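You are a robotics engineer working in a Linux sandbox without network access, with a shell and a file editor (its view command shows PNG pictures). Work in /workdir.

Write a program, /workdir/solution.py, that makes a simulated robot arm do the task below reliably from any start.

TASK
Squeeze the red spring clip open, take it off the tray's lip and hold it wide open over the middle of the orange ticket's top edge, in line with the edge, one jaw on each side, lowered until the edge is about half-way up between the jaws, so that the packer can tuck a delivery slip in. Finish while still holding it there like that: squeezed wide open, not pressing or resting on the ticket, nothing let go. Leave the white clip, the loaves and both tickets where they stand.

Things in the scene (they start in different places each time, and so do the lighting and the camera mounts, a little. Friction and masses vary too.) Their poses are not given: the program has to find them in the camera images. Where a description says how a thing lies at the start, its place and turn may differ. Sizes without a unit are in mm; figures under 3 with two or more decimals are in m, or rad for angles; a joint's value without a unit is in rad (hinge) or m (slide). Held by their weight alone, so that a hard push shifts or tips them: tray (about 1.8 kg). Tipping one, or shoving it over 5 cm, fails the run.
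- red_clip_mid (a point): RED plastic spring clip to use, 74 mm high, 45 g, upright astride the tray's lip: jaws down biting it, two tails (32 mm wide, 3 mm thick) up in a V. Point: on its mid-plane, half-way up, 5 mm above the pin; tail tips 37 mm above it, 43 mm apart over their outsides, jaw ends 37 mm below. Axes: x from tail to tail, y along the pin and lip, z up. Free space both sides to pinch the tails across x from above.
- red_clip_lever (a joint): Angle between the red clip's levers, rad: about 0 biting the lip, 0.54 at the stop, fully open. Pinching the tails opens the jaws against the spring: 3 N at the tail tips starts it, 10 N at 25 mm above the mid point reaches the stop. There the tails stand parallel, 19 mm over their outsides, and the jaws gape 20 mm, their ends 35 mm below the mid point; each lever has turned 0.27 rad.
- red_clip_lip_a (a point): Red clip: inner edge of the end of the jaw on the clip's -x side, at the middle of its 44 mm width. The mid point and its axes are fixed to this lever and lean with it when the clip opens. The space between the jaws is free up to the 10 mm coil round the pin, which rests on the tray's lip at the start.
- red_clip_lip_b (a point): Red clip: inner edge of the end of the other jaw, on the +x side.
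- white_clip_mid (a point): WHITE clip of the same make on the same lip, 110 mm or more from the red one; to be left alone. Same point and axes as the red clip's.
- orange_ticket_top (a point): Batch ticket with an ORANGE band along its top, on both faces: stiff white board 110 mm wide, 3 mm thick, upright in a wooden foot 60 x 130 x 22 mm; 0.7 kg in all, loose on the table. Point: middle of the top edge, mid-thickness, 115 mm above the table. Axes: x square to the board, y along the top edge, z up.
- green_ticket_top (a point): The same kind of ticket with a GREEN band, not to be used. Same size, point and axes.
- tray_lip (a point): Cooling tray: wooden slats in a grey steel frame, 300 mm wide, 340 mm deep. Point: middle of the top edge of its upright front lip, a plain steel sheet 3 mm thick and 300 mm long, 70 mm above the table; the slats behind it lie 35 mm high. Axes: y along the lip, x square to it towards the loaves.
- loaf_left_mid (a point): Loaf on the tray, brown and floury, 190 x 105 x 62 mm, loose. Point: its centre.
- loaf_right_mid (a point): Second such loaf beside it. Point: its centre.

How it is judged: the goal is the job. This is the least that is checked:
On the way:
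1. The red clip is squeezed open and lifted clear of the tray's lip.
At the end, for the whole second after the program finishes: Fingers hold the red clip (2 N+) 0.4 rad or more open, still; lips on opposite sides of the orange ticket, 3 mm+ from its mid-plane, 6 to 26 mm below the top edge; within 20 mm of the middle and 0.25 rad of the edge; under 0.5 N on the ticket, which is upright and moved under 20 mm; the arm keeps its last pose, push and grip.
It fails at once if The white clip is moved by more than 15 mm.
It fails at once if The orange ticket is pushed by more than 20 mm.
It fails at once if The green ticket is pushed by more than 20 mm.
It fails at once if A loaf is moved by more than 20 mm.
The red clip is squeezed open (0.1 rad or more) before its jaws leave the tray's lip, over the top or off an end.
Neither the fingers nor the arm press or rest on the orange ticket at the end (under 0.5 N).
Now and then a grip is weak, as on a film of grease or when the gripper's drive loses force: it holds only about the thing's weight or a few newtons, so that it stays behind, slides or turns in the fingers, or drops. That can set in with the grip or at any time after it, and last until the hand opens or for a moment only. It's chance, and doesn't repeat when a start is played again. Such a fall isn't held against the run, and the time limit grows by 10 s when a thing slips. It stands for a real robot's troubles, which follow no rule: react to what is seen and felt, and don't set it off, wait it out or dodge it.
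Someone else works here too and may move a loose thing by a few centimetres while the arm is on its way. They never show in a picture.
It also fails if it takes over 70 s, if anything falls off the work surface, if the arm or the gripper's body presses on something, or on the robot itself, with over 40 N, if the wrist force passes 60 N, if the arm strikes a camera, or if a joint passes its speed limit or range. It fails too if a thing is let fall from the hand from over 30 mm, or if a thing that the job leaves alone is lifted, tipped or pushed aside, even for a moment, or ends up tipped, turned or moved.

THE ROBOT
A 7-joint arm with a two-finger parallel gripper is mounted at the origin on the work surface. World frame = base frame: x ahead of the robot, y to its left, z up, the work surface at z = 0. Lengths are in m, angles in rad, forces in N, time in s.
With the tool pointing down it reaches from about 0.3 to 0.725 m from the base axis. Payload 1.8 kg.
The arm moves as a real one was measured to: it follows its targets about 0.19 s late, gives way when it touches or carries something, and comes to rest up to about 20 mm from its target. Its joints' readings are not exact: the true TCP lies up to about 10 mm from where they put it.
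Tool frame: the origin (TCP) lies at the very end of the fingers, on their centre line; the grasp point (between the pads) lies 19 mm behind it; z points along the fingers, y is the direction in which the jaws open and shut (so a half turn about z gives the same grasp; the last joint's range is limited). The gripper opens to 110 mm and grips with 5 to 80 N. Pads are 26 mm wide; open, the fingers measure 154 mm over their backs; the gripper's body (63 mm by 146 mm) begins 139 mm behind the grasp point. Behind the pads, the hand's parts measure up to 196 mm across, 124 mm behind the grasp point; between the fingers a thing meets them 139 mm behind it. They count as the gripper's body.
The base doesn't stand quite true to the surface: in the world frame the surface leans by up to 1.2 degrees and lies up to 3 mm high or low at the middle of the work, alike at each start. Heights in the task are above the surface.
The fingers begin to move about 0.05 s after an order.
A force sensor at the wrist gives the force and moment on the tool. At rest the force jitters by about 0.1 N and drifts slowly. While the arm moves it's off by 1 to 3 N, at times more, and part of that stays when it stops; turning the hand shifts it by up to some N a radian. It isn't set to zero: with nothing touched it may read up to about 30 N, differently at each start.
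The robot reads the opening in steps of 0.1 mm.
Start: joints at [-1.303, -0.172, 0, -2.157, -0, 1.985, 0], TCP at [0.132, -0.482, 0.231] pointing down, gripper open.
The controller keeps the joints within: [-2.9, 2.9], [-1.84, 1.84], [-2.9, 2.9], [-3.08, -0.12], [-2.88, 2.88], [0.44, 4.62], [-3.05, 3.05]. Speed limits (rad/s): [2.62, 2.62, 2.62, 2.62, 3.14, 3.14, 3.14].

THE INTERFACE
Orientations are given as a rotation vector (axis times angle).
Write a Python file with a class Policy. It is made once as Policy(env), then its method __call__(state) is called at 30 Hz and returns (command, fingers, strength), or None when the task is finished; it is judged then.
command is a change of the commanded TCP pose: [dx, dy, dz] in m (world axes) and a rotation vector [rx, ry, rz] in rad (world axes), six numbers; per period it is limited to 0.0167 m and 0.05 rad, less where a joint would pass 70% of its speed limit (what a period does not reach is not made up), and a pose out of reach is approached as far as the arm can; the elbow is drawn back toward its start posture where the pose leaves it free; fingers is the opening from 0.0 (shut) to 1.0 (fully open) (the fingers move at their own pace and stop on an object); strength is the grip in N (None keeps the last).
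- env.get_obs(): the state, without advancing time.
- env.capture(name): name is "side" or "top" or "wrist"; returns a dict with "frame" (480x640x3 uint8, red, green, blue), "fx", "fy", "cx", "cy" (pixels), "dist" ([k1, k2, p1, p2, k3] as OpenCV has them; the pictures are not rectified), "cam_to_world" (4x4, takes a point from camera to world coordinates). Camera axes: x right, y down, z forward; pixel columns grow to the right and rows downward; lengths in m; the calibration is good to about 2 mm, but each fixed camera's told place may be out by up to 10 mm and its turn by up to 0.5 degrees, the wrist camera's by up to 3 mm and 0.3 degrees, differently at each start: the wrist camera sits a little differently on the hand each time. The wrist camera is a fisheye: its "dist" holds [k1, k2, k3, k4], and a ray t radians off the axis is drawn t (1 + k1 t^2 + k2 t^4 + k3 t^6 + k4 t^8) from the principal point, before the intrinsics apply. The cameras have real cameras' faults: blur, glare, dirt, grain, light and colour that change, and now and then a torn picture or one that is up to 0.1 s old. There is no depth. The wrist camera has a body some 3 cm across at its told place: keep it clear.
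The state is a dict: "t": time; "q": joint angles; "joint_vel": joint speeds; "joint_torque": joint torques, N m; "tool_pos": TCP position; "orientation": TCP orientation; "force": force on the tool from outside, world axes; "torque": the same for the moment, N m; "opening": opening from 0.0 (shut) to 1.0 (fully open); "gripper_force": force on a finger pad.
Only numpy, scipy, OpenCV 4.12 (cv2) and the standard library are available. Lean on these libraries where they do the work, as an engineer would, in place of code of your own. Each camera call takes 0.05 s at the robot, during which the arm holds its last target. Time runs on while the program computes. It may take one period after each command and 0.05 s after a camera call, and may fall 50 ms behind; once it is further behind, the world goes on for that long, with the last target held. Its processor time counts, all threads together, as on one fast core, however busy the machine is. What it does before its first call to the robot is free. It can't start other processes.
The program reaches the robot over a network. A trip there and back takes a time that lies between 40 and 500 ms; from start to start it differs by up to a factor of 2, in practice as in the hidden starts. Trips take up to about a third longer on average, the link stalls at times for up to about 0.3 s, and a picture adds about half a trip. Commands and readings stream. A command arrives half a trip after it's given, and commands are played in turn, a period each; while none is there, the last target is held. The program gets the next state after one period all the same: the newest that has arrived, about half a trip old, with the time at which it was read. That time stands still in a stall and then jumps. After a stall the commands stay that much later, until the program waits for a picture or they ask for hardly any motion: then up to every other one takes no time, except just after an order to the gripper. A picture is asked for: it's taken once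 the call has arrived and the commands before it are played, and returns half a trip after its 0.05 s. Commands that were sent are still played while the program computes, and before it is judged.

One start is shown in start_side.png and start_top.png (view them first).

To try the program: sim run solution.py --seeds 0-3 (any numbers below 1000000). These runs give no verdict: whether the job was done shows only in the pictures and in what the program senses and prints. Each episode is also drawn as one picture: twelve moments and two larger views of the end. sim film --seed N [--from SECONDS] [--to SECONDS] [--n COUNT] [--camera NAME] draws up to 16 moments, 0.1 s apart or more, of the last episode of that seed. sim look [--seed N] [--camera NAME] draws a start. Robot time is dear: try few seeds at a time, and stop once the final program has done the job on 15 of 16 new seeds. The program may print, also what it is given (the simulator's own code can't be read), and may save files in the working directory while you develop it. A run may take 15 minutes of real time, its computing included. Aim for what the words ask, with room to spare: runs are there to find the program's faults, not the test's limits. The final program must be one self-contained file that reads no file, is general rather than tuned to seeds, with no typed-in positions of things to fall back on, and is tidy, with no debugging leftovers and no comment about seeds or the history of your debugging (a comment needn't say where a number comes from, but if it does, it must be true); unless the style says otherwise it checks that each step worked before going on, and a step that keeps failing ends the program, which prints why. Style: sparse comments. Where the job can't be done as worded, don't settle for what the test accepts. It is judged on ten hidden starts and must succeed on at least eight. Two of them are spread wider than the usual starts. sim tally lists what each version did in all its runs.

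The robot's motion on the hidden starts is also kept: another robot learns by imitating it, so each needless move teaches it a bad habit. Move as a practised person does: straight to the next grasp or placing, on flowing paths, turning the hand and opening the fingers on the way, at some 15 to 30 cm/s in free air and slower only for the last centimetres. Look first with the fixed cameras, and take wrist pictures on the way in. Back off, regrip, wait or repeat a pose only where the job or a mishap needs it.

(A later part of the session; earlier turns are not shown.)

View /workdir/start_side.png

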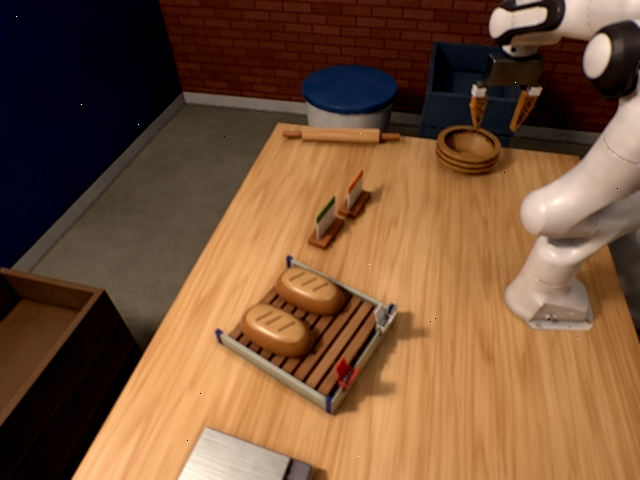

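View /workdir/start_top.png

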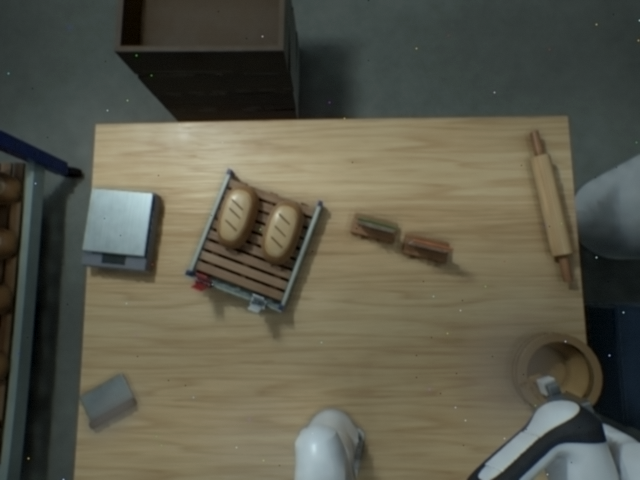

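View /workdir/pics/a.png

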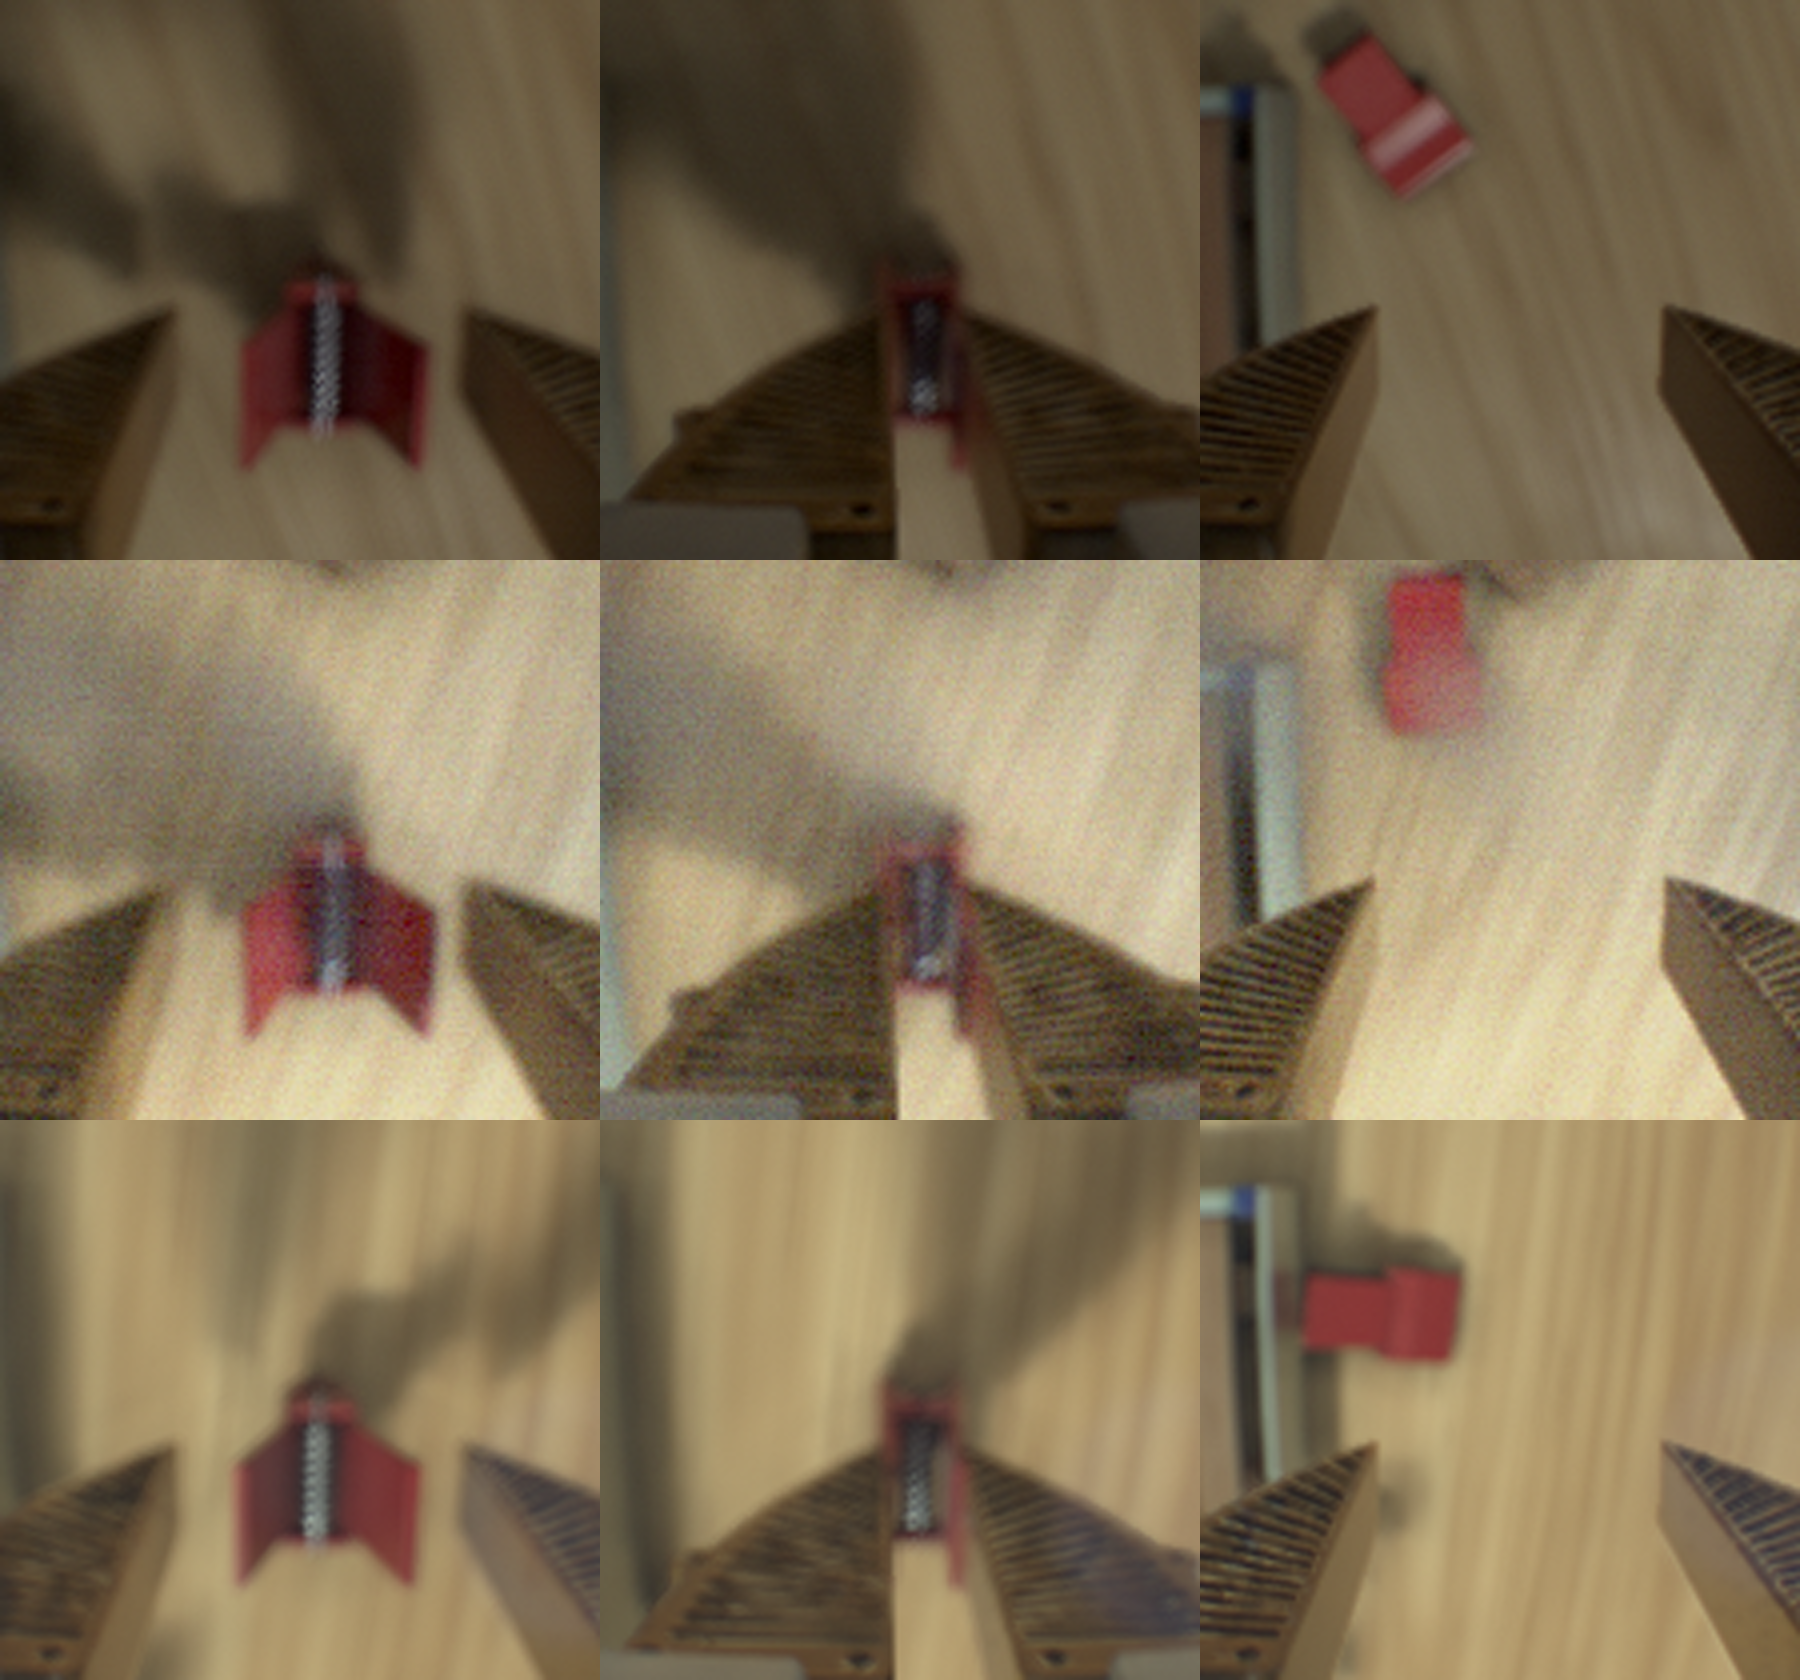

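```bash
cd /workdir; cp solution.py dev/v1.py; cat > solution.py <<'E'
"""Takes the red spring clip off the tray's lip and holds it wide open astride the orange ticket."""
import itertools
from collections import deque

import cv2
import numpy as np
from scipy import ndimage
from scipy.spatial.transform import Rotation

cv2.setNumThreads(1)

UP = np.array([0.0, 0.0, 1.0])
LEAN = np.array([-0.012, -0.016])  # slope of the work surface in the base frame
CLIP_ON_LIP = 0.080
CLIP_ON_TABLE = 0.037
SLATS = 0.035
TICKET_HEIGHT = 0.115
BAND = 0.022


class Failure(Exception):
    """Ends the program."""


class Mishap(Exception):
    """Calls for a recovery."""


# ---------------------------------------------------------------- shapes

def wrap(angle):
    return (angle + np.pi) % (2 * np.pi) - np.pi


def heading(yaw):
    return np.array([np.cos(yaw), np.sin(yaw), 0.0])


def bearing(vector):
    return np.arctan2(vector[1], vector[0])


def box(xs, ys, zs):
    return np.array(list(itertools.product(xs, ys, zs)), float)


def axes(pose):
    """A pose is (x, y, z, yaw); a clip's local x runs along its pin, a ticket's along its edge."""
    return np.array([heading(pose[3]), heading(pose[3] + np.pi / 2), UP])


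def placed(points, pose):
    return points @ axes(pose) + pose[:3]


def clip_parts(closing):
    """Tails and jaws about the mid point, with each lever turned in from fully open."""
    tails, jaws = [], []
    for side in (1, -1):
        lever = Rotation.from_euler("x", -closing * side)
        tail = box((-0.016, 0.016), (0.0065 * side, 0.0095 * side), (0.012, 0.0462))
        jaw = np.vstack([box((-0.022, 0.022), (0.0065 * side, 0.0095 * side), (0.003,)),
                         box((-0.022, 0.022), (0.0100 * side, 0.0130 * side), (-0.030,))])
        tails.append(lever.apply(tail) - 0.005 * UP)
        jaws.append(lever.apply(jaw) - 0.005 * UP)
    return tails, jaws


def open_clip_skeleton():
    """Points about the open clip's pin that look red from the wrist (weight > 0) and that don't (< 0)."""
    lines = [((0.0187, -0.007, 0.002), (0.0187, 0.007, 0.002), 1.5),
             ((-0.0194, -0.005, 0.002), (-0.0194, 0.007, 0.002), 1.5),
             ((0.0245, -0.005, 0.002), (0.0245, 0.005, 0.002), -0.5),
             ((-0.0255, -0.004, 0.002), (-0.0255, 0.004, 0.002), -0.5)]
    for side in (1, -1):
        lines += [((0.0215, 0.0095 * side, -0.008), (0.0215, 0.0115 * side, -0.028), 1.0),
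                  ((0.016, 0.008 * side, 0.005), (0.016, 0.008 * side, 0.044), 0.7),
                  ((0.015, 0.0078 * side, 0.046), (-0.013, 0.0078 * side, 0.046), 1.0),
                  ((0.025, 0.0115 * side, -0.030), (0.029, 0.0115 * side, -0.030), -0.4),
                  ((-0.0175, 0.0078 * side, 0.046), (-0.021, 0.0078 * side, 0.046), -0.3)]
    return np.vstack([np.linspace(a, b, 7) for a, b, _ in lines]), np.repeat([w for *_, w in lines], 7)


BITING_TAILS = clip_parts(0.27)[0]
SHUT_TAILS, SHUT_JAWS = clip_parts(0.283)
SHUT_CLIP = SHUT_TAILS + SHUT_JAWS + [box((-0.016, 0.016), (-0.012, 0.012), (-0.005, 0.006))]
ON_ITS_BACK = Rotation.from_euler("x", 0.235 - np.pi / 2)
LYING_CLIP = [ON_ITS_BACK.apply(part) for part in SHUT_CLIP]
LYING_HEIGHT = -min(part[:, 2].min() for part in LYING_CLIP)
SKELETON, SKELETON_WEIGHTS = open_clip_skeleton()
OPEN_CLIP_BULK = box((-0.025, 0.025), (-0.016, 0.016), (-0.031, 0.012))
CLIP_TO_TOOL = np.array([1, -1, -1])
TICKET_BAND = [box((-0.055, 0.055), (-0.0016, 0.0016), (-BAND, 0))]


# ---------------------------------------------------------------- pictures

class View:
    LINEAR = (np.arange(256, dtype=np.float32) / 255) ** 2.2

    def __init__(self, shot, fisheye=False):
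        self.model = cv2.fisheye if fisheye else cv2
        self.K = np.array([[shot["fx"], 0, shot["cx"]], [0, shot["fy"], shot["cy"]], [0, 0, 1.0]])
        self.dist = np.asarray(shot["dist"], float)
        self.pose = np.asarray(shot["cam_to_world"], float)
        frame = shot["frame"] if fisheye else cv2.medianBlur(shot["frame"], 3)
        rgb = cv2.GaussianBlur(frame.astype(np.float32), (0, 0), 0.6)
        red, green, blue = cv2.split(np.log(rgb + 12))
        self.light = cv2.GaussianBlur(cv2.LUT(frame, self.LINEAR), (0, 0), 0.6)
        self.darkness = -green
        self.warmth = red - green
        self.redness = self.warmth - 0.7 * np.maximum(green - blue, 0)
        self.greenness = green - 0.75 * red - 0.25 * blue
        self.glow = 2 * np.log((rgb[..., 0] + 180) / (rgb[..., 1] + 180))
        self.hidden = np.zeros(frame.shape[:2], np.uint8)

    def project(self, points):
        local = (points - self.pose[:3, 3]) @ self.pose[:3, :3]
        zero = np.zeros(3)
        return self.model.projectPoints(local[None], zero, zero, self.K, self.dist)[0].reshape(-1, 2)

    def flatten(self, image, grid, z):
        """The image as it would lie on the level plane at height z."""
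        plane = np.array([[grid.step, 0, grid.origin[0]], [0, grid.step, grid.origin[1]], [0, 0, z]])
        plane[:, 2] -= self.pose[:3, 3]
        to_grid = np.linalg.inv(self.pose[:3, :3].T @ plane)
        maps = self.model.initUndistortRectifyMap(self.K, self.dist, np.eye(3), to_grid, grid.size, cv2.CV_32FC1)
        return cv2.remap(image, *maps, cv2.INTER_LINEAR, borderMode=cv2.BORDER_REPLICATE)


class WristView(View):
    def __init__(self, shot, camera_in_tool, gap):
        super().__init__(shot, fisheye=True)
        self.tool = self.pose @ np.linalg.inv(camera_in_tool)
        for side in (1, -1):
            pad = side * (gap / 2 - 0.001)
            self.hide(np.vstack([box((-0.014, 0.014), (pad, pad + side * 0.008), (0.002,)),
                                 box((-0.017, 0.017), (pad, pad + side * 0.037), (-0.12,))]))
        for y in np.arange(-0.1, 0.1, 0.02):
            self.hide(box((-0.06, 0.02), (y, y + 0.02), (-0.152,)))

    def from_tool(self, points):
        return points @ self.tool[:3, :3].T + self.tool[:3, 3]

    def to_tool(self, points):
        return (points - self.tool[:3, 3]) @ self.tool[:3, :3]

    def hide(self, corners):
        hull = cv2.convexHull(np.round(self.project(self.from_tool(corners))).astype(np.int32))
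        cv2.fillConvexPoly(self.hidden, hull, 1)


class Grid:
    def __init__(self, low, high, step):
        self.origin, self.step = np.array(low, float), step
        self.size = tuple(int(round(n)) + 1 for n in (np.array(high) - low) / step)
        self.xy = self.origin + step * np.dstack(np.meshgrid(*map(np.arange, self.size)))

    def seen_from(self, pose):
        return np.moveaxis((self.xy - pose[:2]) @ axes(pose)[:2, :2].T, -1, 0)

    def mean_over(self, image, rects, yaw):
        """At each cell, the image's mean over rectangles (x, y, length, width) turned by yaw."""
        n = int(max(np.hypot(abs(x) + a / 2, abs(y) + b / 2) for x, y, a, b in rects) / self.step) + 1
        gx, gy = np.meshgrid(*[np.arange(-n, n + 1) * self.step] * 2)
        u, v = gx * np.cos(yaw) + gy * np.sin(yaw), gy * np.cos(yaw) - gx * np.sin(yaw)
        kernel = sum(np.clip(np.minimum(a / 2 - abs(u - x), b / 2 - abs(v - y)) / self.step + 0.5, 0, 1)
                     for x, y, a, b in rects)
        return cv2.filter2D(image, -1, (kernel / kernel.sum()).astype(np.float32))

    def ridge(self, image, yaw, width, flank):
        """How far a stripe as long as a ticket stands above both its flanks."""
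        middle, left, right = (self.mean_over(image, [(0, y, 0.105, width)], yaw) for y in (0, flank, -flank))
        return middle - np.maximum(left, right)

    def best(self, scores, yaws, z):
        k, row, col = np.unravel_index(np.argmax(scores), np.shape(scores))
        return np.array([*self.xy[row, col], z, yaws[k]]), scores[k][row, col]


def spread(image, cells):
    return cv2.dilate(image, np.ones((cells, cells), np.uint8))


def against_background(image):
    small = cv2.resize(image, None, fx=0.25, fy=0.25, interpolation=cv2.INTER_AREA)
    return image - cv2.resize(ndimage.median_filter(small, 15), image.shape[::-1])


def find_tray(top):
    """The tray's centre, from the grey U of its frame; its local x runs towards the loaves."""
    grid = Grid((0.2, -0.65), (1.0, 0.65), 0.005)
    warmth = top.flatten(top.warmth, grid, 0.055)
    grey = cv2.morphologyEx(warmth, cv2.MORPH_BLACKHAT, np.ones((9, 9), np.uint8))
    grey = np.minimum(grey, np.percentile(grey, 98))
    frame = [(-0.165, 0, 0.014, 0.30), (0, 0.146, 0.34, 0.012), (0, -0.146, 0.34, 0.012)]
    yaws = np.radians(np.arange(-75, 76, 3.0))
    return grid.best([grid.mean_over(grey, frame, yaw) for yaw in yaws], yaws, 0)[0]


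def red_patches(views, grid, z):
    """Summed redness; the slack allows for the slanted view's error."""
    total = 0
    for view, slack in views:
        red = cv2.GaussianBlur(view.flatten(view.redness, grid, z), (0, 0), 0.009 / grid.step)
        total = total + spread(np.maximum(red - np.median(red), 0), int(slack / grid.step) | 1)
    return total


def find_clip(top, side, tray):
    lip = placed(np.array([-0.168, 0, 0]), tray)
    grid = Grid(lip[:2] - 0.2, lip[:2] + 0.2, 0.003)
    across, along = grid.seen_from(np.r_[lip, tray[3]])
    red = red_patches([(top, 0), (side, 0.033)], grid, CLIP_ON_LIP + 0.015)
    return grid.best([red * (abs(across) < 0.03) * (abs(along) < 0.17)], [tray[3] + np.pi / 2], CLIP_ON_LIP)


def find_tickets(top, side, tray):
    """Brown feet seen from above, told apart by the stripes over them: orange pose, its score, green pose."""
    grid = Grid((0.24, -0.6), (0.8, 0.56), 0.005)
    warm, dark = (against_background(top.flatten(image, grid, 0.02)) for image in (top.warmth, top.darkness))
    foot = np.clip(warm / 0.1, 0, 1) + np.clip(dark / 0.4, 0, 1)
    ring = [(0, 0.045, 0.16, 0.016), (0, -0.045, 0.16, 0.016), (0.08, 0, 0.016, 0.07), (-0.08, 0, 0.016, 0.07)]
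    across, along = grid.seen_from(tray)
    allowed = (abs(across) > 0.22) | (abs(along) > 0.18)
    allowed &= abs(np.linalg.norm(grid.xy, axis=2) - 0.54) < 0.24
    z = TICKET_HEIGHT - BAND / 2
    warm_top, warm_side = (view.flatten(view.warmth, grid, z) for view in (top, side))
    green_top, green_side = (view.flatten(view.greenness, grid, z) for view in (top, side))
    yaws = np.radians(np.arange(0, 180, 10.0))
    feet, stripes = [], []
    for yaw in yaws:
        feet.append(np.maximum(grid.mean_over(foot, [(0, 0, 0.13, 0.06)], yaw) - grid.mean_over(foot, ring, yaw), 0))
        stripes.append(np.clip(spread(grid.ridge(warm_top, yaw, 0.006, 0.014), 3) / 0.06, 0, 1)
                       - np.clip(spread(grid.ridge(green_top, yaw, 0.006, 0.014), 3) / 0.06, 0, 1)
                       + np.clip(spread(grid.ridge(warm_side, yaw, 0.008, 0.024), 9) / 0.2, 0, 1.5)
                       - np.clip(spread(grid.ridge(green_side, yaw, 0.008, 0.024), 9) / 0.1, 0, 1.5))
    feet, stripes = np.array(feet) * allowed, np.array(stripes)
    orange, score = grid.best(feet * (1 + stripes), yaws, TICKET_HEIGHT)
    apart = np.hypot(*grid.seen_from(orange)) > 0.09
    return orange, score, grid.best(feet * (1.5 - stripes) * apart, yaws, TICKET_HEIGHT)[0]


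def search_clip(view, guess):
    grid = Grid(guess[:2] - 0.12, guess[:2] + 0.12, 0.002)
    red = view.flatten(view.redness, grid, guess[2] + 0.025)
    ring = [(0, 0.032, 0.05, 0.01), (0, -0.032, 0.05, 0.01), (0.034, 0, 0.01, 0.05), (-0.034, 0, 0.01, 0.05)]
    tails = [grid.mean_over(red, [(0, y, 0.03, 0.01)], guess[3]) for y in (0.013, -0.013)]
    return grid.best([np.minimum(*tails) - grid.mean_over(red, ring, guess[3])], guess[3:], guess[2])


def search_ticket(view, guess, reach, turn):
    grid = Grid(guess[:2] - reach, guess[:2] + reach, 0.0015 if reach < 0.1 else 0.003)
    z = guess[2] - BAND / 3
    glow = view.flatten(view.glow, grid, z)
    hidden = view.flatten(view.hidden.astype(np.float32), grid, z)
    glow[hidden > 0] = np.median(glow)
    yaws = guess[3] + np.arange(-turn, turn + 0.01, 0.06)
    scores = [grid.ridge(glow, yaw, 0.004, 0.012) + 0.03 * grid.mean_over(hidden, [(0, 0, 0.105, 0.004)], yaw)
              for yaw in yaws]
    return grid.best(scores, yaws, guess[2])


def outline(view, parts, pose):
    """Points on the silhouettes of convex parts: their local places and outward normals in the picture."""
    samples = []
    for corners in parts:
        pixels = view.project(placed(corners, pose))
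        hull = cv2.convexHull(pixels.astype(np.float32), returnPoints=False).ravel()
        for i, j in zip(hull, np.roll(hull, -1)):
            side = pixels[j] - pixels[i]
            length = np.linalg.norm(side)
            tail_root = parts is not TICKET_BAND and max(corners[i, 2], corners[j, 2]) < 0.015
            if length > 6 and not tail_root:
                for point in np.linspace(corners[i], corners[j], int(min(length / 3, 16)) + 2)[1:-1]:
                    samples.append([*point, side[1] / length, -side[0] / length])
    if parts is TICKET_BAND:
        for end in box((-0.055, 0.055), np.linspace(-0.0012, 0.0012, 4), (0,)):
            outward = np.subtract(*view.project(placed(np.array([end, end * [0.8, 1, 1]]), pose)))
            samples.append([*end, *outward / np.linalg.norm(outward)])
    samples = np.reshape(samples, (-1, 5))
    return samples[:, :3], samples[:, 3:]


def edge_offsets(view, pixels, normals, reach):
    """How far out along each normal the warm colour ends, and whether such an edge was seen."""
    steps = np.arange(-reach - 3, reach + 3.01, 0.25)
    lines = (pixels[:, None] + steps[None, :, None] * normals[:, None]).astype(np.float32)
    glow, light = (cv2.remap(image, lines, None, cv2.INTER_CUBIC) for image in (view.glow, view.light))
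    hidden = cv2.remap(view.hidden, lines, None, cv2.INTER_NEAREST, borderValue=1)
    drop = (np.roll(glow, 4, 1) - np.roll(glow, -4, 1)) * (abs(steps) <= reach)
    rows, at = np.arange(len(pixels)), np.clip(drop.argmax(1), 12, len(steps) - 13)
    # The edge is placed in linear light, where blur does not shift it.
    shade = np.einsum("nsc,nc->ns", light, light[rows, at - 6] - light[rows, at + 6])
    slope = np.maximum(np.roll(shade, 2, 1) - np.roll(shade, -2, 1), 0)
    slope *= abs(np.arange(len(steps)) - at[:, None]) <= 7
    peak = np.maximum(slope - 0.6 * slope.max(1, keepdims=True), 0) + 1e-9
    return peak @ steps / peak.sum(1), (drop[rows, at] > 0.04) & (hidden[rows, at] == 0)


def fit_outline(view, parts, guess, height_sigma, reaches):
    """The pose, its covariance and the share of the visible outline that was found."""
    pose, prior = guess.copy(), np.diag(1 / np.array([0.02, 0.02, height_sigma, 0.1, 1.0]) ** 2)
    for reach in reaches:
        points, normals = outline(view, parts, pose)
        if len(points) < 8:
            return guess, np.eye(4), 0.0
        pixels = view.project(placed(points, pose))
        moved = [view.project(placed(points, pose + change)) for change in 1e-4 * np.eye(4)]
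        # Blur fattens a thin stripe, so its width says nothing about its distance.
        fattened = (abs(points[:, 0]) < 0.054) & (parts is TICKET_BAND)
        jac = np.column_stack([*np.sum((moved - pixels) * normals, 2) / 1e-4, fattened])
        offsets, found = edge_offsets(view, pixels, normals, reach)
        step = np.zeros(5)
        for _ in range(4):
            miss = offsets - jac @ step
            weighted = jac.T * (found / (1 + (miss / (0.45 * reach - 0.4)) ** 2) / 0.7 ** 2)
            cov = np.linalg.inv(weighted @ jac + prior)
            step = cov @ (weighted @ offsets + prior @ np.r_[guess - pose, 0])
        pose = pose + step[:4]
    visible = ndimage.map_coordinates(view.hidden, pixels.T[::-1], order=0, cval=1) == 0
    return pose, cov[:4, :4], np.sum(found & (abs(miss) < 1)) / max(visible.sum(), 12)


def held_offset(view, pin, reach):
    """How far, in tool x and y, the open clip appears from where it is expected."""
    lines = cv2.GaussianBlur(view.redness, (0, 0), 0.7) - cv2.GaussianBlur(view.redness, (0, 0), 3.5)
    pixels = view.project(view.from_tool(pin + SKELETON * CLIP_TO_TOOL))
    centre, *moved = view.project(view.from_tool(pin + 0.001 * np.eye(3, k=-1)))
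    offsets = box(*(np.arange(-r, r, 0.00025) for r in reach))if False else None
    offsets = box(np.arange(-reach[0], reach[0], 0.00025), np.arange(-reach[1], reach[1], 0.00025), (0,))
    spots = pixels + (offsets[:, :2] @ (moved - centre) / 0.001)[:, None]
    seen = cv2.remap(np.tanh(lines / 0.2), spots.astype(np.float32), None, cv2.INTER_LINEAR)
    return offsets[np.argmax(seen @ SKELETON_WEIGHTS)]


def match_silhouette(view, parts, near):
    """The pose, at the given height, at which the parts best cover the red patch there, and how well."""
    grid = Grid(near[:2] - 0.11, near[:2] + 0.11, 0.0015)
    red = view.flatten(view.redness, grid, near[2])
    red = red - np.median(red)
    red = np.clip(red / (0.6 * cv2.GaussianBlur(red, (0, 0), 4).max()) * 2 - 0.5, 0, 1)
    eye = view.pose[:3, 3]

    def match(yaw, centre):
        stencil = np.zeros((81, 81), np.uint8)
        for part in parts:
            rays = placed(part, np.r_[centre, near[2], yaw]) - eye
            cells = ((eye + rays * (near[2] - eye[2]) / rays[:, 2:])[:, :2] - centre) / grid.step + 40
            cv2.fillConvexPoly(stencil, cv2.convexHull(np.round(cells * 8).astype(np.int32)), 255, cv2.LINE_8, 3)
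        _, score, _, corner = cv2.minMaxLoc(cv2.matchTemplate(red, stencil.astype(np.float32), cv2.TM_CCOEFF_NORMED))
        return score, yaw, grid.xy[corner[1] + 40, corner[0] + 40]

    centre = match(0, near[:2])[2]
    _, yaw, centre = max((match(yaw, centre) for yaw in np.radians(np.arange(0, 360, 12))), key=lambda m: m[0])
    score, yaw, centre = max((match(yaw + turn, centre) for turn in np.linspace(-0.15, 0.15, 11)), key=lambda m: m[0])
    return np.r_[centre, near[2], yaw], score


class Track:
    """An upright thing's pose: its height is a robust mean over all pictures, the rest is from the last."""

    def __init__(self, parts, pose, height_sigma):
        self.parts, self.pose = parts, np.array(pose)
        self.heights = [(pose[2], height_sigma)]
        self.cov = np.eye(4)

    def observe(self, view, guess):
        pose, cov, share = fit_outline(view, self.parts, guess, 0.015, (6, 4, 2.5, 2.5))
        if share < 0.5:
            return False
        if cov[2, 2] < 0.007 ** 2:
            self.heights.append((pose[2], np.sqrt(cov[2, 2])))
        values, sigmas = np.array(self.heights).T
        trials = np.linspace(values.min(), values.max(), 80)
        z = trials[np.log1p(((trials[:, None] - values) / sigmas) ** 2 / 4).sum(1).argmin()]
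        eye = view.pose[:3, 3]
        pose[:3] = eye + (pose[:3] - eye) * (z - eye[2]) / (pose[2] - eye[2])
        self.pose, self.cov, _ = fit_outline(view, self.parts, pose, 0.0001, (2.5,))
        return True


# ---------------------------------------------------------------- motion

DT = 1 / 30
DELAY = 0.42  # from a command to the reading that shows it
STROKE = 0.110
LINKS = [(0, 0.333, 0), (0, 0, -1), (0, 0.316, 1), (0.0825, 0, 1), (-0.0825, 0.384, -1), (0, 0, 1), (0.088, 0, 1)]
FLANGE = np.array([0, 0, -0.2413])
JOINT_SPRING = np.diag([40, 30, 50, 25, 35, 25, 10])
FLANGE_SPRING = np.diag([400, 400, 400, 15, 15, 15])
FRICTION_MADE_UP = 0.65 * np.array([0.6, 1.1, 0.65, 1.05, 0.9, 0.68, 0.5])


def jacobian(q, point):
    frame, joints = np.eye(4), []
    for (a, d, twist), angle in zip(LINKS, q):
        flat, c, s = 1 - abs(twist), np.cos(angle), np.sin(angle)
        frame = frame @ np.array([[c, -s, 0, a], [s * flat, c * flat, -twist, -twist * d],
                                  [s * twist, c * twist, flat, flat * d], [0, 0, 0, 1]])
        joints.append((frame[:3, 2], point - frame[:3, 3]))
    directions, levers = np.array(joints).transpose(1, 0, 2)
    return np.vstack([np.cross(directions, levers).T, directions.T])


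def attitude(yaw, pitch=0.0):
    """Fingers down with tool x along yaw; a positive pitch swings the fingertips towards tool x."""
    return Rotation.from_euler("yxz", [pitch, np.pi, yaw])


def rounded_path(points, radius):
    path = [points[0]]
    u = np.linspace(0, 1, 16)[:, None]
    for before, corner, after in zip(points, points[1:], points[2:]):
        a, b = (corner + (end - corner) * min(0.5, radius / (np.linalg.norm(end - corner) + 1e-9))
                for end in (before, after))
        path.extend((1 - u) ** 2 * a + 2 * u * (1 - u) * corner + u ** 2 * b)
    return np.array(path + [points[-1]])


class Arm:
    """Leads a point of the hand along smooth paths, making up for joint friction and sag."""

    def __init__(self, state):
        self.state = state
        self.sent_pos, self.sent_rot = state["tool_pos"].copy(), self.rot
        self.goal, self.goal_rot = self.sent_pos.copy(), self.sent_rot
        self.yaw, self.pitch = bearing(self.rot.apply([1, 0, 0])), 0.0
        self.point = np.zeros(3)
        self.trim, self.turn_trim = np.zeros(3), np.zeros(3)
        self.direction, self.lean = np.zeros(7), np.zeros(7)
        self.clock = self.read_at = self.turned_at = state["t"]
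        self.history = deque([np.r_[self.clock, self.goal]], maxlen=60)
        self.gap_goal = STROKE

    @property
    def rot(self):
        return Rotation.from_rotvec(self.state["orientation"])

    @property
    def pos(self):
        return self.state["tool_pos"] + self.rot.apply(self.point)

    @property
    def velocity(self):
        return jacobian(self.state["q"], self.pos)[:3] @ self.state["joint_vel"]

    @property
    def gap(self):
        return self.state["opening"] * STROKE

    def miss(self, place):
        """Where the hand is about to be relative to a place, in tool axes."""
        return self.goal_rot.inv().apply(self.pos + 0.1 * self.velocity - place)

    def lead(self, point):
        shift = self.goal_rot.apply(point - self.point)
        self.goal, self.point = self.goal + shift, np.array(point)
        self.history = deque((entry + np.r_[0, shift] for entry in self.history), maxlen=60)

    def past_goal(self, ago):
        times, *columns = np.array(self.history).T
        return np.array([np.interp(self.state["t"] - ago, times, column) for column in columns])

    def step(self, goal, goal_rot):
        now, q, tcp = self.state["t"], self.state["q"], self.state["tool_pos"]
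        elapsed, self.read_at = min(now - self.read_at, 2 * DT), now
        self.clock = np.clip(self.clock + DT, now, now + 0.35)
        self.history.append(np.r_[self.clock, goal])

        error = self.past_goal(DELAY) - self.pos
        flow = (self.past_goal(DELAY - 0.15) - self.past_goal(DELAY + 0.15)) / 0.3
        error -= flow * (error @ flow) / (flow @ flow + 0.015 ** 2)
        nudge = 0.8 * elapsed * np.clip(error, -0.008, 0.008) / (1 + flow @ flow / 0.05 ** 2)
        nudge = np.clip(self.trim + nudge, -0.025, 0.025) - self.trim
        self.trim += nudge

        spin = (goal_rot * self.goal_rot.inv()).as_rotvec()
        if np.linalg.norm(spin) > 0.002:
            self.turned_at = self.clock
        if now - self.turned_at > DELAY + 0.2:
            askew = (goal_rot * self.rot.inv()).as_rotvec()
            self.turn_trim += elapsed * (askew - np.clip(askew, -0.04, 0.04))

        # A joint sticks until its spring is wound up, so the command leans the way the joint is to turn.
        turning = np.linalg.pinv(jacobian(q, self.pos)) @ np.r_[goal - self.goal + nudge, spin]
        self.direction = np.clip(self.direction + turning / 0.003, -1, 1)
        self.lean += 0.3 * (self.direction - self.lean)
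        flange = jacobian(q, tcp + self.rot.apply(FLANGE))
        stiffness = JOINT_SPRING + flange.T @ FLANGE_SPRING @ flange
        windup = jacobian(q, tcp) @ np.linalg.solve(stiffness, FRICTION_MADE_UP * self.lean)

        self.goal, self.goal_rot = goal, goal_rot
        shift = goal - goal_rot.apply(self.point) + self.trim + windup[:3] - self.sent_pos
        turn = (Rotation.from_rotvec(windup[3:] + self.turn_trim) * goal_rot * self.sent_rot.inv()).as_rotvec()
        shift /= max(1, np.linalg.norm(shift) / 0.016)
        turn /= max(1, np.linalg.norm(turn) / 0.048)
        self.sent_pos, self.sent_rot = self.sent_pos + shift, Rotation.from_rotvec(turn) * self.sent_rot
        return np.r_[shift, turn]

    def move(self, points, yaw, pitch=0.0, speed=0.28, radius=0.05, turn_after=0.0, braking=1.0):
        path = rounded_path([self.goal, *points], radius)
        along = np.r_[0, np.cumsum(np.linalg.norm(np.diff(path, axis=0), axis=1))]
        start = np.array([self.yaw, self.pitch])
        turn = np.array([yaw, pitch]) - start
        rise = np.clip(np.sqrt(along[-1] / 0.4), 0.2, 0.55)
        fall = braking * rise
        duration = max(along[-1] / speed + (rise + fall) / 2, rise + fall,
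                       turn_after + max(0.1, 1.25 * np.hypot(turn[0], 2 * turn[1])))
        times = np.arange(DT / 2, duration, DT)
        pace = np.sin(np.pi / 2 * np.minimum(1, np.minimum(times / rise, (duration - times) / fall))) ** 2
        turned = np.clip((times - turn_after) / (times[-1] - turn_after), 0, 1)
        for distance, u in zip(np.cumsum(pace) / pace.sum() * along[-1], turned):
            self.yaw, self.pitch = start + turn * u * u * (3 - 2 * u)
            goal = np.array([np.interp(distance, along, column) for column in path.T])
            yield self.step(goal, attitude(self.yaw, self.pitch))

    def stay(self, seconds):
        for _ in range(round(seconds / DT)):
            yield self.step(self.goal, self.goal_rot)

    def settle(self, tolerance, patience=2.5):
        for _ in range(round(patience / DT)):
            if np.all(abs(self.miss(self.goal)) < tolerance) and np.linalg.norm(self.velocity) < 0.025:
                return
            yield from self.stay(DT)

    def work_fingers(self, gap, speed):
        count = max(2, int(abs(gap - self.gap_goal) / speed / DT))
        for self.gap_goal in np.linspace(self.gap_goal, gap, count + 1)[1:]:
            yield from self.stay(DT)


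# ---------------------------------------------------------------- the job

GRIP = 30.0
READY_GAP = 0.076
SQUEEZED = (0.012, 0.021)
GRASP_ABOVE_MID = 0.005
PIN_TO_JAW_ENDS = 0.030
DEPTH = 0.016
CRUISE = TICKET_HEIGHT + 0.05
HAND = np.vstack([box((-0.013, 0.013), (-0.05, 0.05), (-0.02, -0.06)), box((-0.02, 0.02), (-0.07, 0, 0.07), (-0.1,)),
                  box((-0.032, 0.032), (-0.098, 0, 0.098), (-0.14, -0.22)), [[0.09, 0, -0.21]]])


class Policy:
    def __init__(self, env):
        self.env = env
        self.arm = Arm(env.get_obs())
        self.table_point = np.array([0.55, 0.0, 0.0])
        self.camera_in_tool = self.tray = self.green = self.clip = self.ticket = None
        self.pin = None  # the held clip's pin in the tool frame
        self.steps = self.job()

    def __call__(self, state):
        self.arm.state = state
        try:
            command = next(self.steps, None)
        except Failure as failure:
            print("Giving up:", failure)
            return None
        return None if command is None else (command, self.arm.gap_goal / STROKE, GRIP)

    def job(self):
        self.survey()
        get_hold = self.fetch()
        for _ in range(5):
            try:
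                yield from get_hold
                yield from self.holding(self.present())
                return
            except Mishap as mishap:
                print("Mishap:", mishap)
                get_hold = self.recover()
        raise Failure("too many mishaps")

    # Looking

    def survey(self):
        tool = np.eye(4)
        tool[:3, :3], tool[:3, 3] = self.arm.rot.as_matrix(), self.arm.pos
        self.camera_in_tool = np.linalg.inv(tool) @ self.env.capture("wrist")["cam_to_world"]
        for _ in range(3):
            top, side = View(self.env.capture("top")), View(self.env.capture("side"))
            self.tray = find_tray(top)
            clip, redness = find_clip(top, side, self.tray)
            ticket, likeness, self.green = find_tickets(top, side, self.tray)
            if redness > 0.25 and likeness > 0.6:
                clip[2] += self.table(clip)
                self.clip, self.ticket = Track(BITING_TAILS, clip, 0.006), Track(TICKET_BAND, ticket, 0.01)
                return
        raise Failure("the fixed cameras do not show both the red clip and the orange ticket")

    def look(self):
        shot = self.env.capture("wrist")
        self.arm.state = self.env.get_obs()
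        return WristView(shot, self.camera_in_tool, self.arm.gap)

    def table(self, place):
        return self.table_point[2] + LEAN @ (place[:2] - self.table_point[:2])

    def see_clip(self):
        for _ in range(2):
            view = self.look()
            guess, redness = search_clip(view, self.clip.pose)
            if redness > 0.08 and self.clip.observe(view, guess):
                return
        raise Mishap("the clip is not standing where it was expected")

    def check_hold(self):
        """A wrist picture with the held clip masked, provided that it still sits as it was gripped."""
        for _ in range(2):
            view = self.look()
            offset = held_offset(view, self.pin, (0.014, 0.002))
            if abs(offset[0]) < 0.002:
                self.pin[1] += offset[1] / 2
                self.arm.lead(self.pin + PIN_TO_JAW_ENDS * UP)
                view.hide(self.pin + OPEN_CLIP_BULK * CLIP_TO_TOOL)
                return view
        self.pin = None
        raise Mishap("the clip has shifted in the fingers")

    def see_ticket(self):
        for reach, turn in ((0.09, 0.5), (0.09, 1.0), (0.3, 1.55)):
            view = self.check_hold()
            guess, stripe = search_ticket(view, self.ticket.pose, reach, turn)
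            if stripe > 0.075 and self.ticket.observe(view, guess):
                return
        raise Failure("the wrist camera does not find the orange ticket")

    def see_edge(self):
        """Where the jaw ends are relative to the middle of the top edge: along it, across it, below it."""
        ticket = self.ticket
        for _ in range(2):
            if ticket.observe(self.check_hold(), ticket.pose) and np.trace(ticket.cov[:2, :2]) < 0.008 ** 2:
                return self.arm.miss(ticket.pose[:3])
        raise Mishap("the ticket's edge is not under the clip")

    # Taking the clip

    def hand_yaws(self, yaw, place, limit=2.8):
        """Those of the two equal ways to line the hand up that the last joint allows."""
        turns = [wrap(yaw + half - bearing(place)) for half in (0, np.pi)]
        return [bearing(place) + turn for turn in turns if abs(turn) < limit]

    def face(self, pose, limit=2.8):
        return min(self.hand_yaws(pose[3], pose, limit), key=lambda yaw: abs(yaw - self.arm.yaw))

    def fetch(self):
        arm, clip = self.arm, self.clip
        clip.pose[3] = self.face(clip.pose, 2.7)
        surveyed, over = clip.pose.copy(), clip.pose[:3] + 0.1 * UP
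        via = (arm.goal + over) / 2
        via[:2] *= max(1, 0.46 / np.linalg.norm(via[:2]))
        via[2] = arm.goal[2]
        arm.gap_goal = READY_GAP
        yield from arm.move([via, over], clip.pose[3], radius=0.5)
        yield from self.descend_to_clip()
        yield from self.pinch()
        self.tray[:2] += clip.pose[:2] - surveyed[:2]
        self.table_point = clip.pose[:3] - CLIP_ON_LIP * UP

    def descend_to_clip(self):
        arm, clip = self.arm, self.clip
        yield from arm.stay(0.1)
        self.see_clip()
        # Aimed a little high: the arm sags as it comes down.
        grasp = clip.pose[:3] + (GRASP_ABOVE_MID + 0.004) * UP
        yield from self.guarded(arm.move([grasp + 0.05 * UP, grasp], clip.pose[3], speed=0.16, braking=1.8))
        yield from arm.stay(0.15)

    def guarded(self, steps):
        start = self.arm.state["force"][2]
        for command in steps:
            if self.arm.state["force"][2] - start > 9:
                raise Mishap("the hand met something on its way down")
            yield command

    def pinch(self):
        arm, clip = self.arm, self.clip
        for _ in range(4):
            self.see_clip()
            grasp = clip.pose[:3] + GRASP_ABOVE_MID * UP
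            miss = abs(arm.miss(grasp))
            if np.any(miss > [0.007, 0.0045, 0.006]) or abs(clip.pose[3] - arm.yaw) > 0.1:
                yield from arm.move([grasp], clip.pose[3], speed=0.08)
                yield from arm.settle([0.004, 0.003, 0.004])
                if miss.max() > 0.012:
                    continue
            yield from arm.work_fingers(0.046, 0.22)
            yield from arm.work_fingers(0.008, 0.11)
            arm.gap_goal = 0.0
            yield from arm.stay(0.2)
            view = self.look()
            if arm.gap > SQUEEZED[1]:
                yield from arm.stay(0.3)
                view = self.look()
            if self.squeezed():
                pin = view.to_tool(clip.pose[:3] - 0.005 * UP) * [1, 0, 1]
                self.pin = pin + held_offset(view, pin, (0.006, 0.006))
                arm.lead(self.pin + PIN_TO_JAW_ENDS * UP)
                return
            print("Mishap: the squeeze did not open the clip")
            yield from arm.work_fingers(READY_GAP, 0.11)
            yield from arm.stay(0.3)
        raise Failure("the clip cannot be squeezed open")

    def squeezed(self):
        return SQUEEZED[0] < self.arm.gap < SQUEEZED[1] and self.arm.state["gripper_force"] > 2

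    # Holding it over the ticket

    def holding(self, steps):
        for command in steps:
            if not self.squeezed():
                raise Mishap("the grip on the clip gave way")
            yield command

    def plan_lookout(self):
        """The hand's yaw and a place on the way from which the camera sees the whole ticket ahead of the clip."""
        top = self.ticket.pose
        way = top[:2] - self.arm.goal[:2]
        plans = []
        for yaw in self.hand_yaws(top[3], top, 2.6):
            swerve = wrap(bearing(way) - yaw) * min(1, np.linalg.norm(way) / 0.1)
            for slant in np.linspace(-0.8, 0.8, 9):
                place = top[:3] - 0.1 * heading(yaw + slant) + 0.045 * UP
                awkward = max(0, abs(np.linalg.norm(place[:2]) - 0.515) - 0.175)
                plans.append((abs(swerve - slant) + 0.6 * abs(yaw - self.arm.yaw) + 60 * awkward, yaw, place))
        return min(plans, key=lambda plan: plan[0])[1:]

    def present(self):
        arm = self.arm
        pose = self.ticket.pose
        pose[2] = self.table(pose) + TICKET_HEIGHT
        ticket = self.ticket = Track(TICKET_BAND, pose, 0.004)
        ticket.pose[3], lookout = self.plan_lookout()
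        lifted = np.r_[arm.goal[:2], max(lookout[2], arm.goal[2])]
        yield from arm.move([lifted, lookout], ticket.pose[3], speed=0.25, radius=0.06, turn_after=0.45)
        yield from arm.stay(0.15)
        self.see_ticket()

        top = ticket.pose[:3]
        yield from arm.move([top + 0.04 * UP, top + 0.018 * UP], ticket.pose[3], speed=0.18, radius=0.04, braking=1.3)
        yield from arm.stay(0.2)
        if abs(self.see_edge()[1]) > 0.004 or abs(ticket.pose[3] - arm.yaw) > 0.08:
            yield from arm.move([ticket.pose[:3] + 0.012 * UP], ticket.pose[3], speed=0.05)
            yield from arm.settle([0.01, 0.0025, 0.006])

        free = arm.state["force"]
        top = ticket.pose[:3]
        yield from self.guarded(arm.move([top + 0.006 * UP, top - DEPTH * UP], ticket.pose[3], speed=0.045))
        for _ in range(3):
            yield from arm.settle([0.006, 0.002, 0.003])
            miss = abs(self.see_edge() - DEPTH * UP)
            if miss[1] > 0.008 or np.linalg.norm(arm.state["force"] - free) > 4:
                raise Mishap("the clip is touching the ticket")
            if np.all(miss < [0.01, 0.003, 0.004]) and self.squeezed():
                return
            yield from arm.move([ticket.pose[:3] - DEPTH * UP], arm.yaw, speed=0.03)
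            yield from arm.stay(DELAY)
        raise Mishap("the clip does not come to rest astride the edge")

    # Mishaps

    def recover(self):
        arm = self.arm
        yield from arm.move([np.r_[arm.goal[:2], max(arm.goal[2], CRUISE)]], arm.yaw, arm.pitch, speed=0.15)
        yield from arm.stay(0.3)
        if self.squeezed() and self.pin is not None:
            self.check_hold()
            return
        self.pin = None
        if arm.gap_goal == 0 and arm.gap > SQUEEZED[0] and arm.pitch == 0:
            yield from self.stand_clip(0.0, 0.0)
        else:
            lying = yield from self.find_clip_again()
            if lying is not None:
                yield from self.raise_clip(lying)
            self.clip.pose[3] = self.face(self.clip.pose)
            over = self.clip.pose[:3] + 0.1 * UP
            yield from arm.move([np.r_[over[:2], max(over[2], arm.goal[2])], over], self.clip.pose[3], speed=0.2)
            yield from self.descend_to_clip()
        yield from self.pinch()

    def find_clip_again(self):
        """Tracks the clip anew if it is upright; returns its pose if it lies on its back."""
        arm = self.arm
        arm.gap_goal = READY_GAP
        arm.lead(np.zeros(3))
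        views = [(View(self.env.capture("top")), 0.02), (View(self.env.capture("side")), 0.04), (self.look(), 0.02)]
        grid = Grid((0.2, -0.6), (0.78, 0.6), 0.004)
        allowed = abs(np.linalg.norm(grid.xy, axis=2) - 0.52) < 0.24
        near, redness = max((grid.best([red_patches(views, grid, z) * allowed], [0], z) for z in (0.025, 0.06, 0.1, 0.14)),
                            key=lambda found: found[1])
        if redness < 0.3:
            raise Failure("the clip is nowhere to be seen")
        yaw = bearing(near) + np.clip(arm.yaw - bearing(near), -2.5, 2.5)
        yield from arm.move([np.r_[near[:2], max(CRUISE, near[2] + 0.08)] - 0.04 * heading(yaw)], yaw)
        yield from arm.stay(0.4)
        view = self.look()

        across, along, _ = axes(self.tray) @ (near[:3] - self.tray[:3])
        floor = SLATS if abs(across) < 0.165 and abs(along) < 0.15 else 0.0
        rests = [(LYING_CLIP, floor + LYING_HEIGHT), (SHUT_CLIP, floor + CLIP_ON_TABLE)]
        if abs(across + 0.168) < 0.04 and abs(along) < 0.17:
            rests.append((SHUT_CLIP, CLIP_ON_LIP))
        if np.linalg.norm(near[:2] - self.ticket.pose[:2]) < 0.07:
            rests.append((SHUT_CLIP, TICKET_HEIGHT + 0.01))
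        (pose, score), parts, height = max(
            ((match_silhouette(view, parts, np.r_[near[:2], self.table(near) + height]), parts, height)
             for parts, height in rests), key=lambda rest: rest[0][1])
        if score < 0.6:
            raise Failure("the clip lies in a way that it cannot be picked up from")
        if parts is LYING_CLIP:
            return pose
        self.clip = Track(BITING_TAILS if height >= CLIP_ON_LIP else SHUT_TAILS, pose, 0.006)
        return None

    def room(self, tcp, yaw, pitch):
        """The hand's least distance from the tray and the tickets, or from the ends of the arm's range."""
        rot = attitude(yaw, pitch)
        hand = tcp + rot.apply(HAND)
        blocks = [(self.tray, (-0.168, 0), (0.01, 0.15, 0.08)), (self.tray, (0.06, 0), (0.11, 0.15, 0.1)),
                  (self.tray, (0, 0.145), (0.17, 0.008, 0.06)), (self.tray, (0, -0.145), (0.17, 0.008, 0.06))]
        blocks += [(pose, (0, 0), (0.065, 0.02, TICKET_HEIGHT)) for pose in (self.ticket.pose, self.green)]
        outside = [abs((hand - np.r_[pose[:2], 0]) @ axes(pose).T - np.r_[centre, 0]) - size
                   for pose, centre, size in blocks]
        wrist = np.linalg.norm((tcp + rot.apply([0, 0, -0.35]))[:2])
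        return min(np.max(outside, axis=2).min(), wrist - 0.29, 0.74 - wrist)

    def raise_clip(self, lying):
        """Takes a fallen clip by the edges of its tails, leaning over them, and stands it up."""
        arm = self.arm
        on_floor = Rotation.from_euler("z", lying[3]) * ON_ITS_BACK
        grasp = lying[:3] + on_floor.apply(0.014 * UP)
        tailward = lying[3] + np.pi / 2
        yaw = self.face(np.r_[lying[:3], tailward], 2.3)
        sense = -np.sign(np.cos(yaw - tailward))
        pitch = max(sense * np.array([0.5, 0.35, 0.2]), key=lambda p: min(self.room(grasp, yaw, p), 0.015))
        back = attitude(yaw, pitch).apply(-UP)
        arm.gap_goal = 0.064
        yield from arm.move([grasp + (CRUISE - grasp[2]) * back, grasp + 0.06 * back], yaw, pitch, speed=0.2)
        yield from arm.stay(0.4)
        lying, _ = match_silhouette(self.look(), LYING_CLIP, lying)
        on_floor = Rotation.from_euler("z", lying[3]) * ON_ITS_BACK
        grasp = lying[:3] + on_floor.apply(0.014 * UP)
        yield from self.guarded(arm.move([grasp + 0.03 * back, grasp], yaw, pitch, speed=0.08, braking=1.5))
        yield from arm.settle([0.004, 0.004, 0.004])
        yield from arm.work_fingers(0.02, 0.1)
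        arm.gap_goal = 0.0
        yield from arm.stay(0.6)
        if not 0.026 < arm.gap < 0.048:
            arm.gap_goal = READY_GAP
            raise Mishap("the fingers missed the fallen clip")

        jaw_ends = lying[:3] + on_floor.apply(-CLIP_ON_TABLE * UP)
        arm.lead(arm.rot.inv().apply(jaw_ends - arm.pos) * [1, 0, 1])
        axis = arm.rot.inv().apply(on_floor.apply(-UP))
        yield from self.stand_clip(-np.arctan2(axis[0], axis[2]), np.pi / 2)
        arm.lead(np.zeros(3))
        back = arm.goal_rot.apply(-UP)
        yield from arm.move([arm.goal + 0.05 * back + 0.03 * UP, np.r_[arm.goal[:2], CRUISE]], arm.yaw, speed=0.15,
                            turn_after=0.5)

    def stand_clip(self, pitch, pin_yaw):
        """Stands the clip on its jaws at the nearest free spot and lets go of it."""
        arm = self.arm
        spots = Grid((0.28, -0.42), (0.64, 0.42), 0.03).xy.reshape(-1, 2)
        turns = np.linspace(-1.5, 1.5, 7) if pitch else [0.0]
        options = sorted(itertools.product(spots, turns),
                         key=lambda o: np.linalg.norm(o[0] - arm.goal[:2]) + 0.06 * abs(o[1]))
        for xy, turn in options:
            spot, yaw = np.r_[xy, self.table(xy)], arm.yaw + turn
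            off_tray = np.any(abs(axes(self.tray) @ (spot - self.tray[:3]))[:2] > 0.2)
            if (off_tray and 0.36 < np.linalg.norm(xy) < 0.64 and abs(yaw - bearing(xy)) < (2.2 if pitch else 2.8)
                    and self.room(spot - attitude(yaw, pitch).apply(arm.point), yaw, pitch) > 0.04
                    and self.room(spot + 0.04 * UP, yaw + pin_yaw, 0) > 0.04):
                break
        else:
            raise Failure("there is no free spot to stand the clip on")
        yield from arm.move([np.r_[arm.goal[:2], CRUISE], np.r_[xy, CRUISE], spot + 0.09 * UP], yaw, pitch,
                            speed=0.18, turn_after=0.4)
        yield from arm.move([spot - 0.003 * UP], yaw, pitch, speed=0.1, braking=2.5)
        yield from arm.settle([0.006, 0.006, 0.006], 1.0)
        if arm.gap < SQUEEZED[0]:
            raise Mishap("the clip dropped on the way to the table")
        arm.gap_goal = arm.gap
        yield from arm.work_fingers(READY_GAP, 0.07)
        yield from arm.stay(0.4)
        self.clip = Track(SHUT_TAILS, np.r_[spot + CLIP_ON_TABLE * UP, yaw + pin_yaw], 0.004)
        arm.lead(np.zeros(3))
E
sed -i '/if False else None/d' solution.py
cat > dev/t_fix.py <<'E'
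import sys;sys.path.insert(0,'/workdir')
import solution as S,pickle,glob,time,numpy as np,cv2
np.set_printoptions(precision=3,suppress=True)
ims=[];D=[pickle.load(open(f,'rb')) for f in sorted(glob.glob('data/fix_*'))];seen=set()
for f in sorted(glob.glob('data/r_*')):
    d={}
    for r in pickle.load(open(f,'rb'))[0]:
        if r[0]=='shot': d.setdefault(r[1],r[2])
    D.append(d)
for d in D:
    key=d['top']['cam_to_world'].round(5).tobytes()
    if key in seen: continue
    seen.add(key);t0=time.time();top,side=S.View(d['top']),S.View(d['side'])
    tray=S.find_tray(top);c,cs=S.find_clip(top,side,tray)
    cap=[];b=S.Grid.best;S.Grid.best=lambda g,s,*a:(cap.append((g,s)),b(g,s,*a))[1];k,ks,gr=S.find_tickets(top,side,tray);S.Grid.best=b
    g,m=cap[0];m=m.max(0);far=np.linalg.norm(g.xy-k[:2],axis=2)>.07
    print(c,'%.2f'%cs,k,'%.2f 2nd %.2f'%(ks,m[far].max()),g.xy[far][m[far].argmax()],gr[:2],'%.2f'%(time.time()-t0))
    im=d['top']['frame'][...,::-1].copy()
    for P,col in ((S.placed(np.array([[.17,.15,.055],[-.17,.15,.055],[-.17,-.15,.055],[.17,-.15,.055]]),tray),(255,255,0)),(S.placed(np.array([[.02,0,.015],[-.02,0,.015]]),c),(255,0,0)),(S.placed(np.array([[.055,0,0],[-.055,0,0]]),k),(0,0,255)),(S.placed(np.array([[.055,0,0],[-.055,0,0]]),gr),(0,255,0))):
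        cv2.polylines(im,[(top.project(P)*16).astype('i4')],False,col,1,cv2.LINE_AA,4)
    ims.append(im[110:360,140:540])
while len(ims)%4:ims.append(ims[0]*0)
cv2.imwrite('pics/a.png',np.vstack([np.hstack(ims[i:i+4]) for i in range(0,len(ims),4)]))
E
python3 dev/t_fix.py
cat > dev/t_off.py <<'E'
from show import *
import glob
for fn in sorted(glob.glob('data/r_*'))[:18]:
    o=[];clip=tk=None;rec,_=pickle.load(open(fn,'rb'));tr=[r[1] for r in rec if r[0]=='truth'];sv=[r for r in rec if r[0]=='survey'][0]
    for k,v,a in views(fn):
        if k=='clip':
            if clip is None: p=sv[2].copy();p[3]=a[0][3];p[2]+=S.LEAN@(p[:2]-[.55,0]);clip=S.Track(S.BITING_TAILS,p,.006)
            g,r=S.search_clip(v,clip.pose);ok=clip.observe(v,g);o.append('c%d %.1f'%(ok,clip.pose[2]*1e3))
        if k=='hold':
            pin=v.to_tool(clip.pose[:3]-.005*S.UP)*[1,0,1];pin+=S.held_offset(v,pin,(.006,.006))
        if k in('ticket','edge'):
            off=S.held_offset(v,pin,(.014,.002));pin[1]+=off[1]/2;o.append('[%.1f %.1f]'%tuple(off[:2]*1e3));v.hide(pin+S.OPEN_CLIP_BULK*S.CLIP_TO_TOOL)
            if k=='ticket':
                p=sv[4].copy();p[3]+=np.pi*np.round((a[0][3]-p[3])/np.pi);p[2]=clip.pose[2]+.035+S.LEAN@(p[:2]-clip.pose[:2]);tk=S.Track(S.TICKET_BAND,p,.004)
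                g,st=S.search_ticket(v,p,.09,.5);ok=tk.observe(v,g)
                v.hide(v.to_tool(S.placed(S.box((-.07,.07),(-.04,.04),(-.115,0)),tk.pose)));o.append('st %.2f/%.2f prior %.1f'%(st,S.search_ticket(v,p,.3,1.55)[1],p[2]*1e3))
            else: ok=tk.observe(v,tk.pose)
            o.append('t%d %.1f(%.1f) s%.0f'%(ok,tk.pose[2]*1e3,tk.heights[-1][0]*1e3,np.sqrt(np.trace(tk.cov[:2,:2]))*1e3));last=v
    if tr:o.append('TRUE %.1f'%(last.from_tool(pin+.03*S.UP)[2]*1e3+tr[0]))
    print(fn[-10:-4],*o)
E
python3 dev/t_off.py
```

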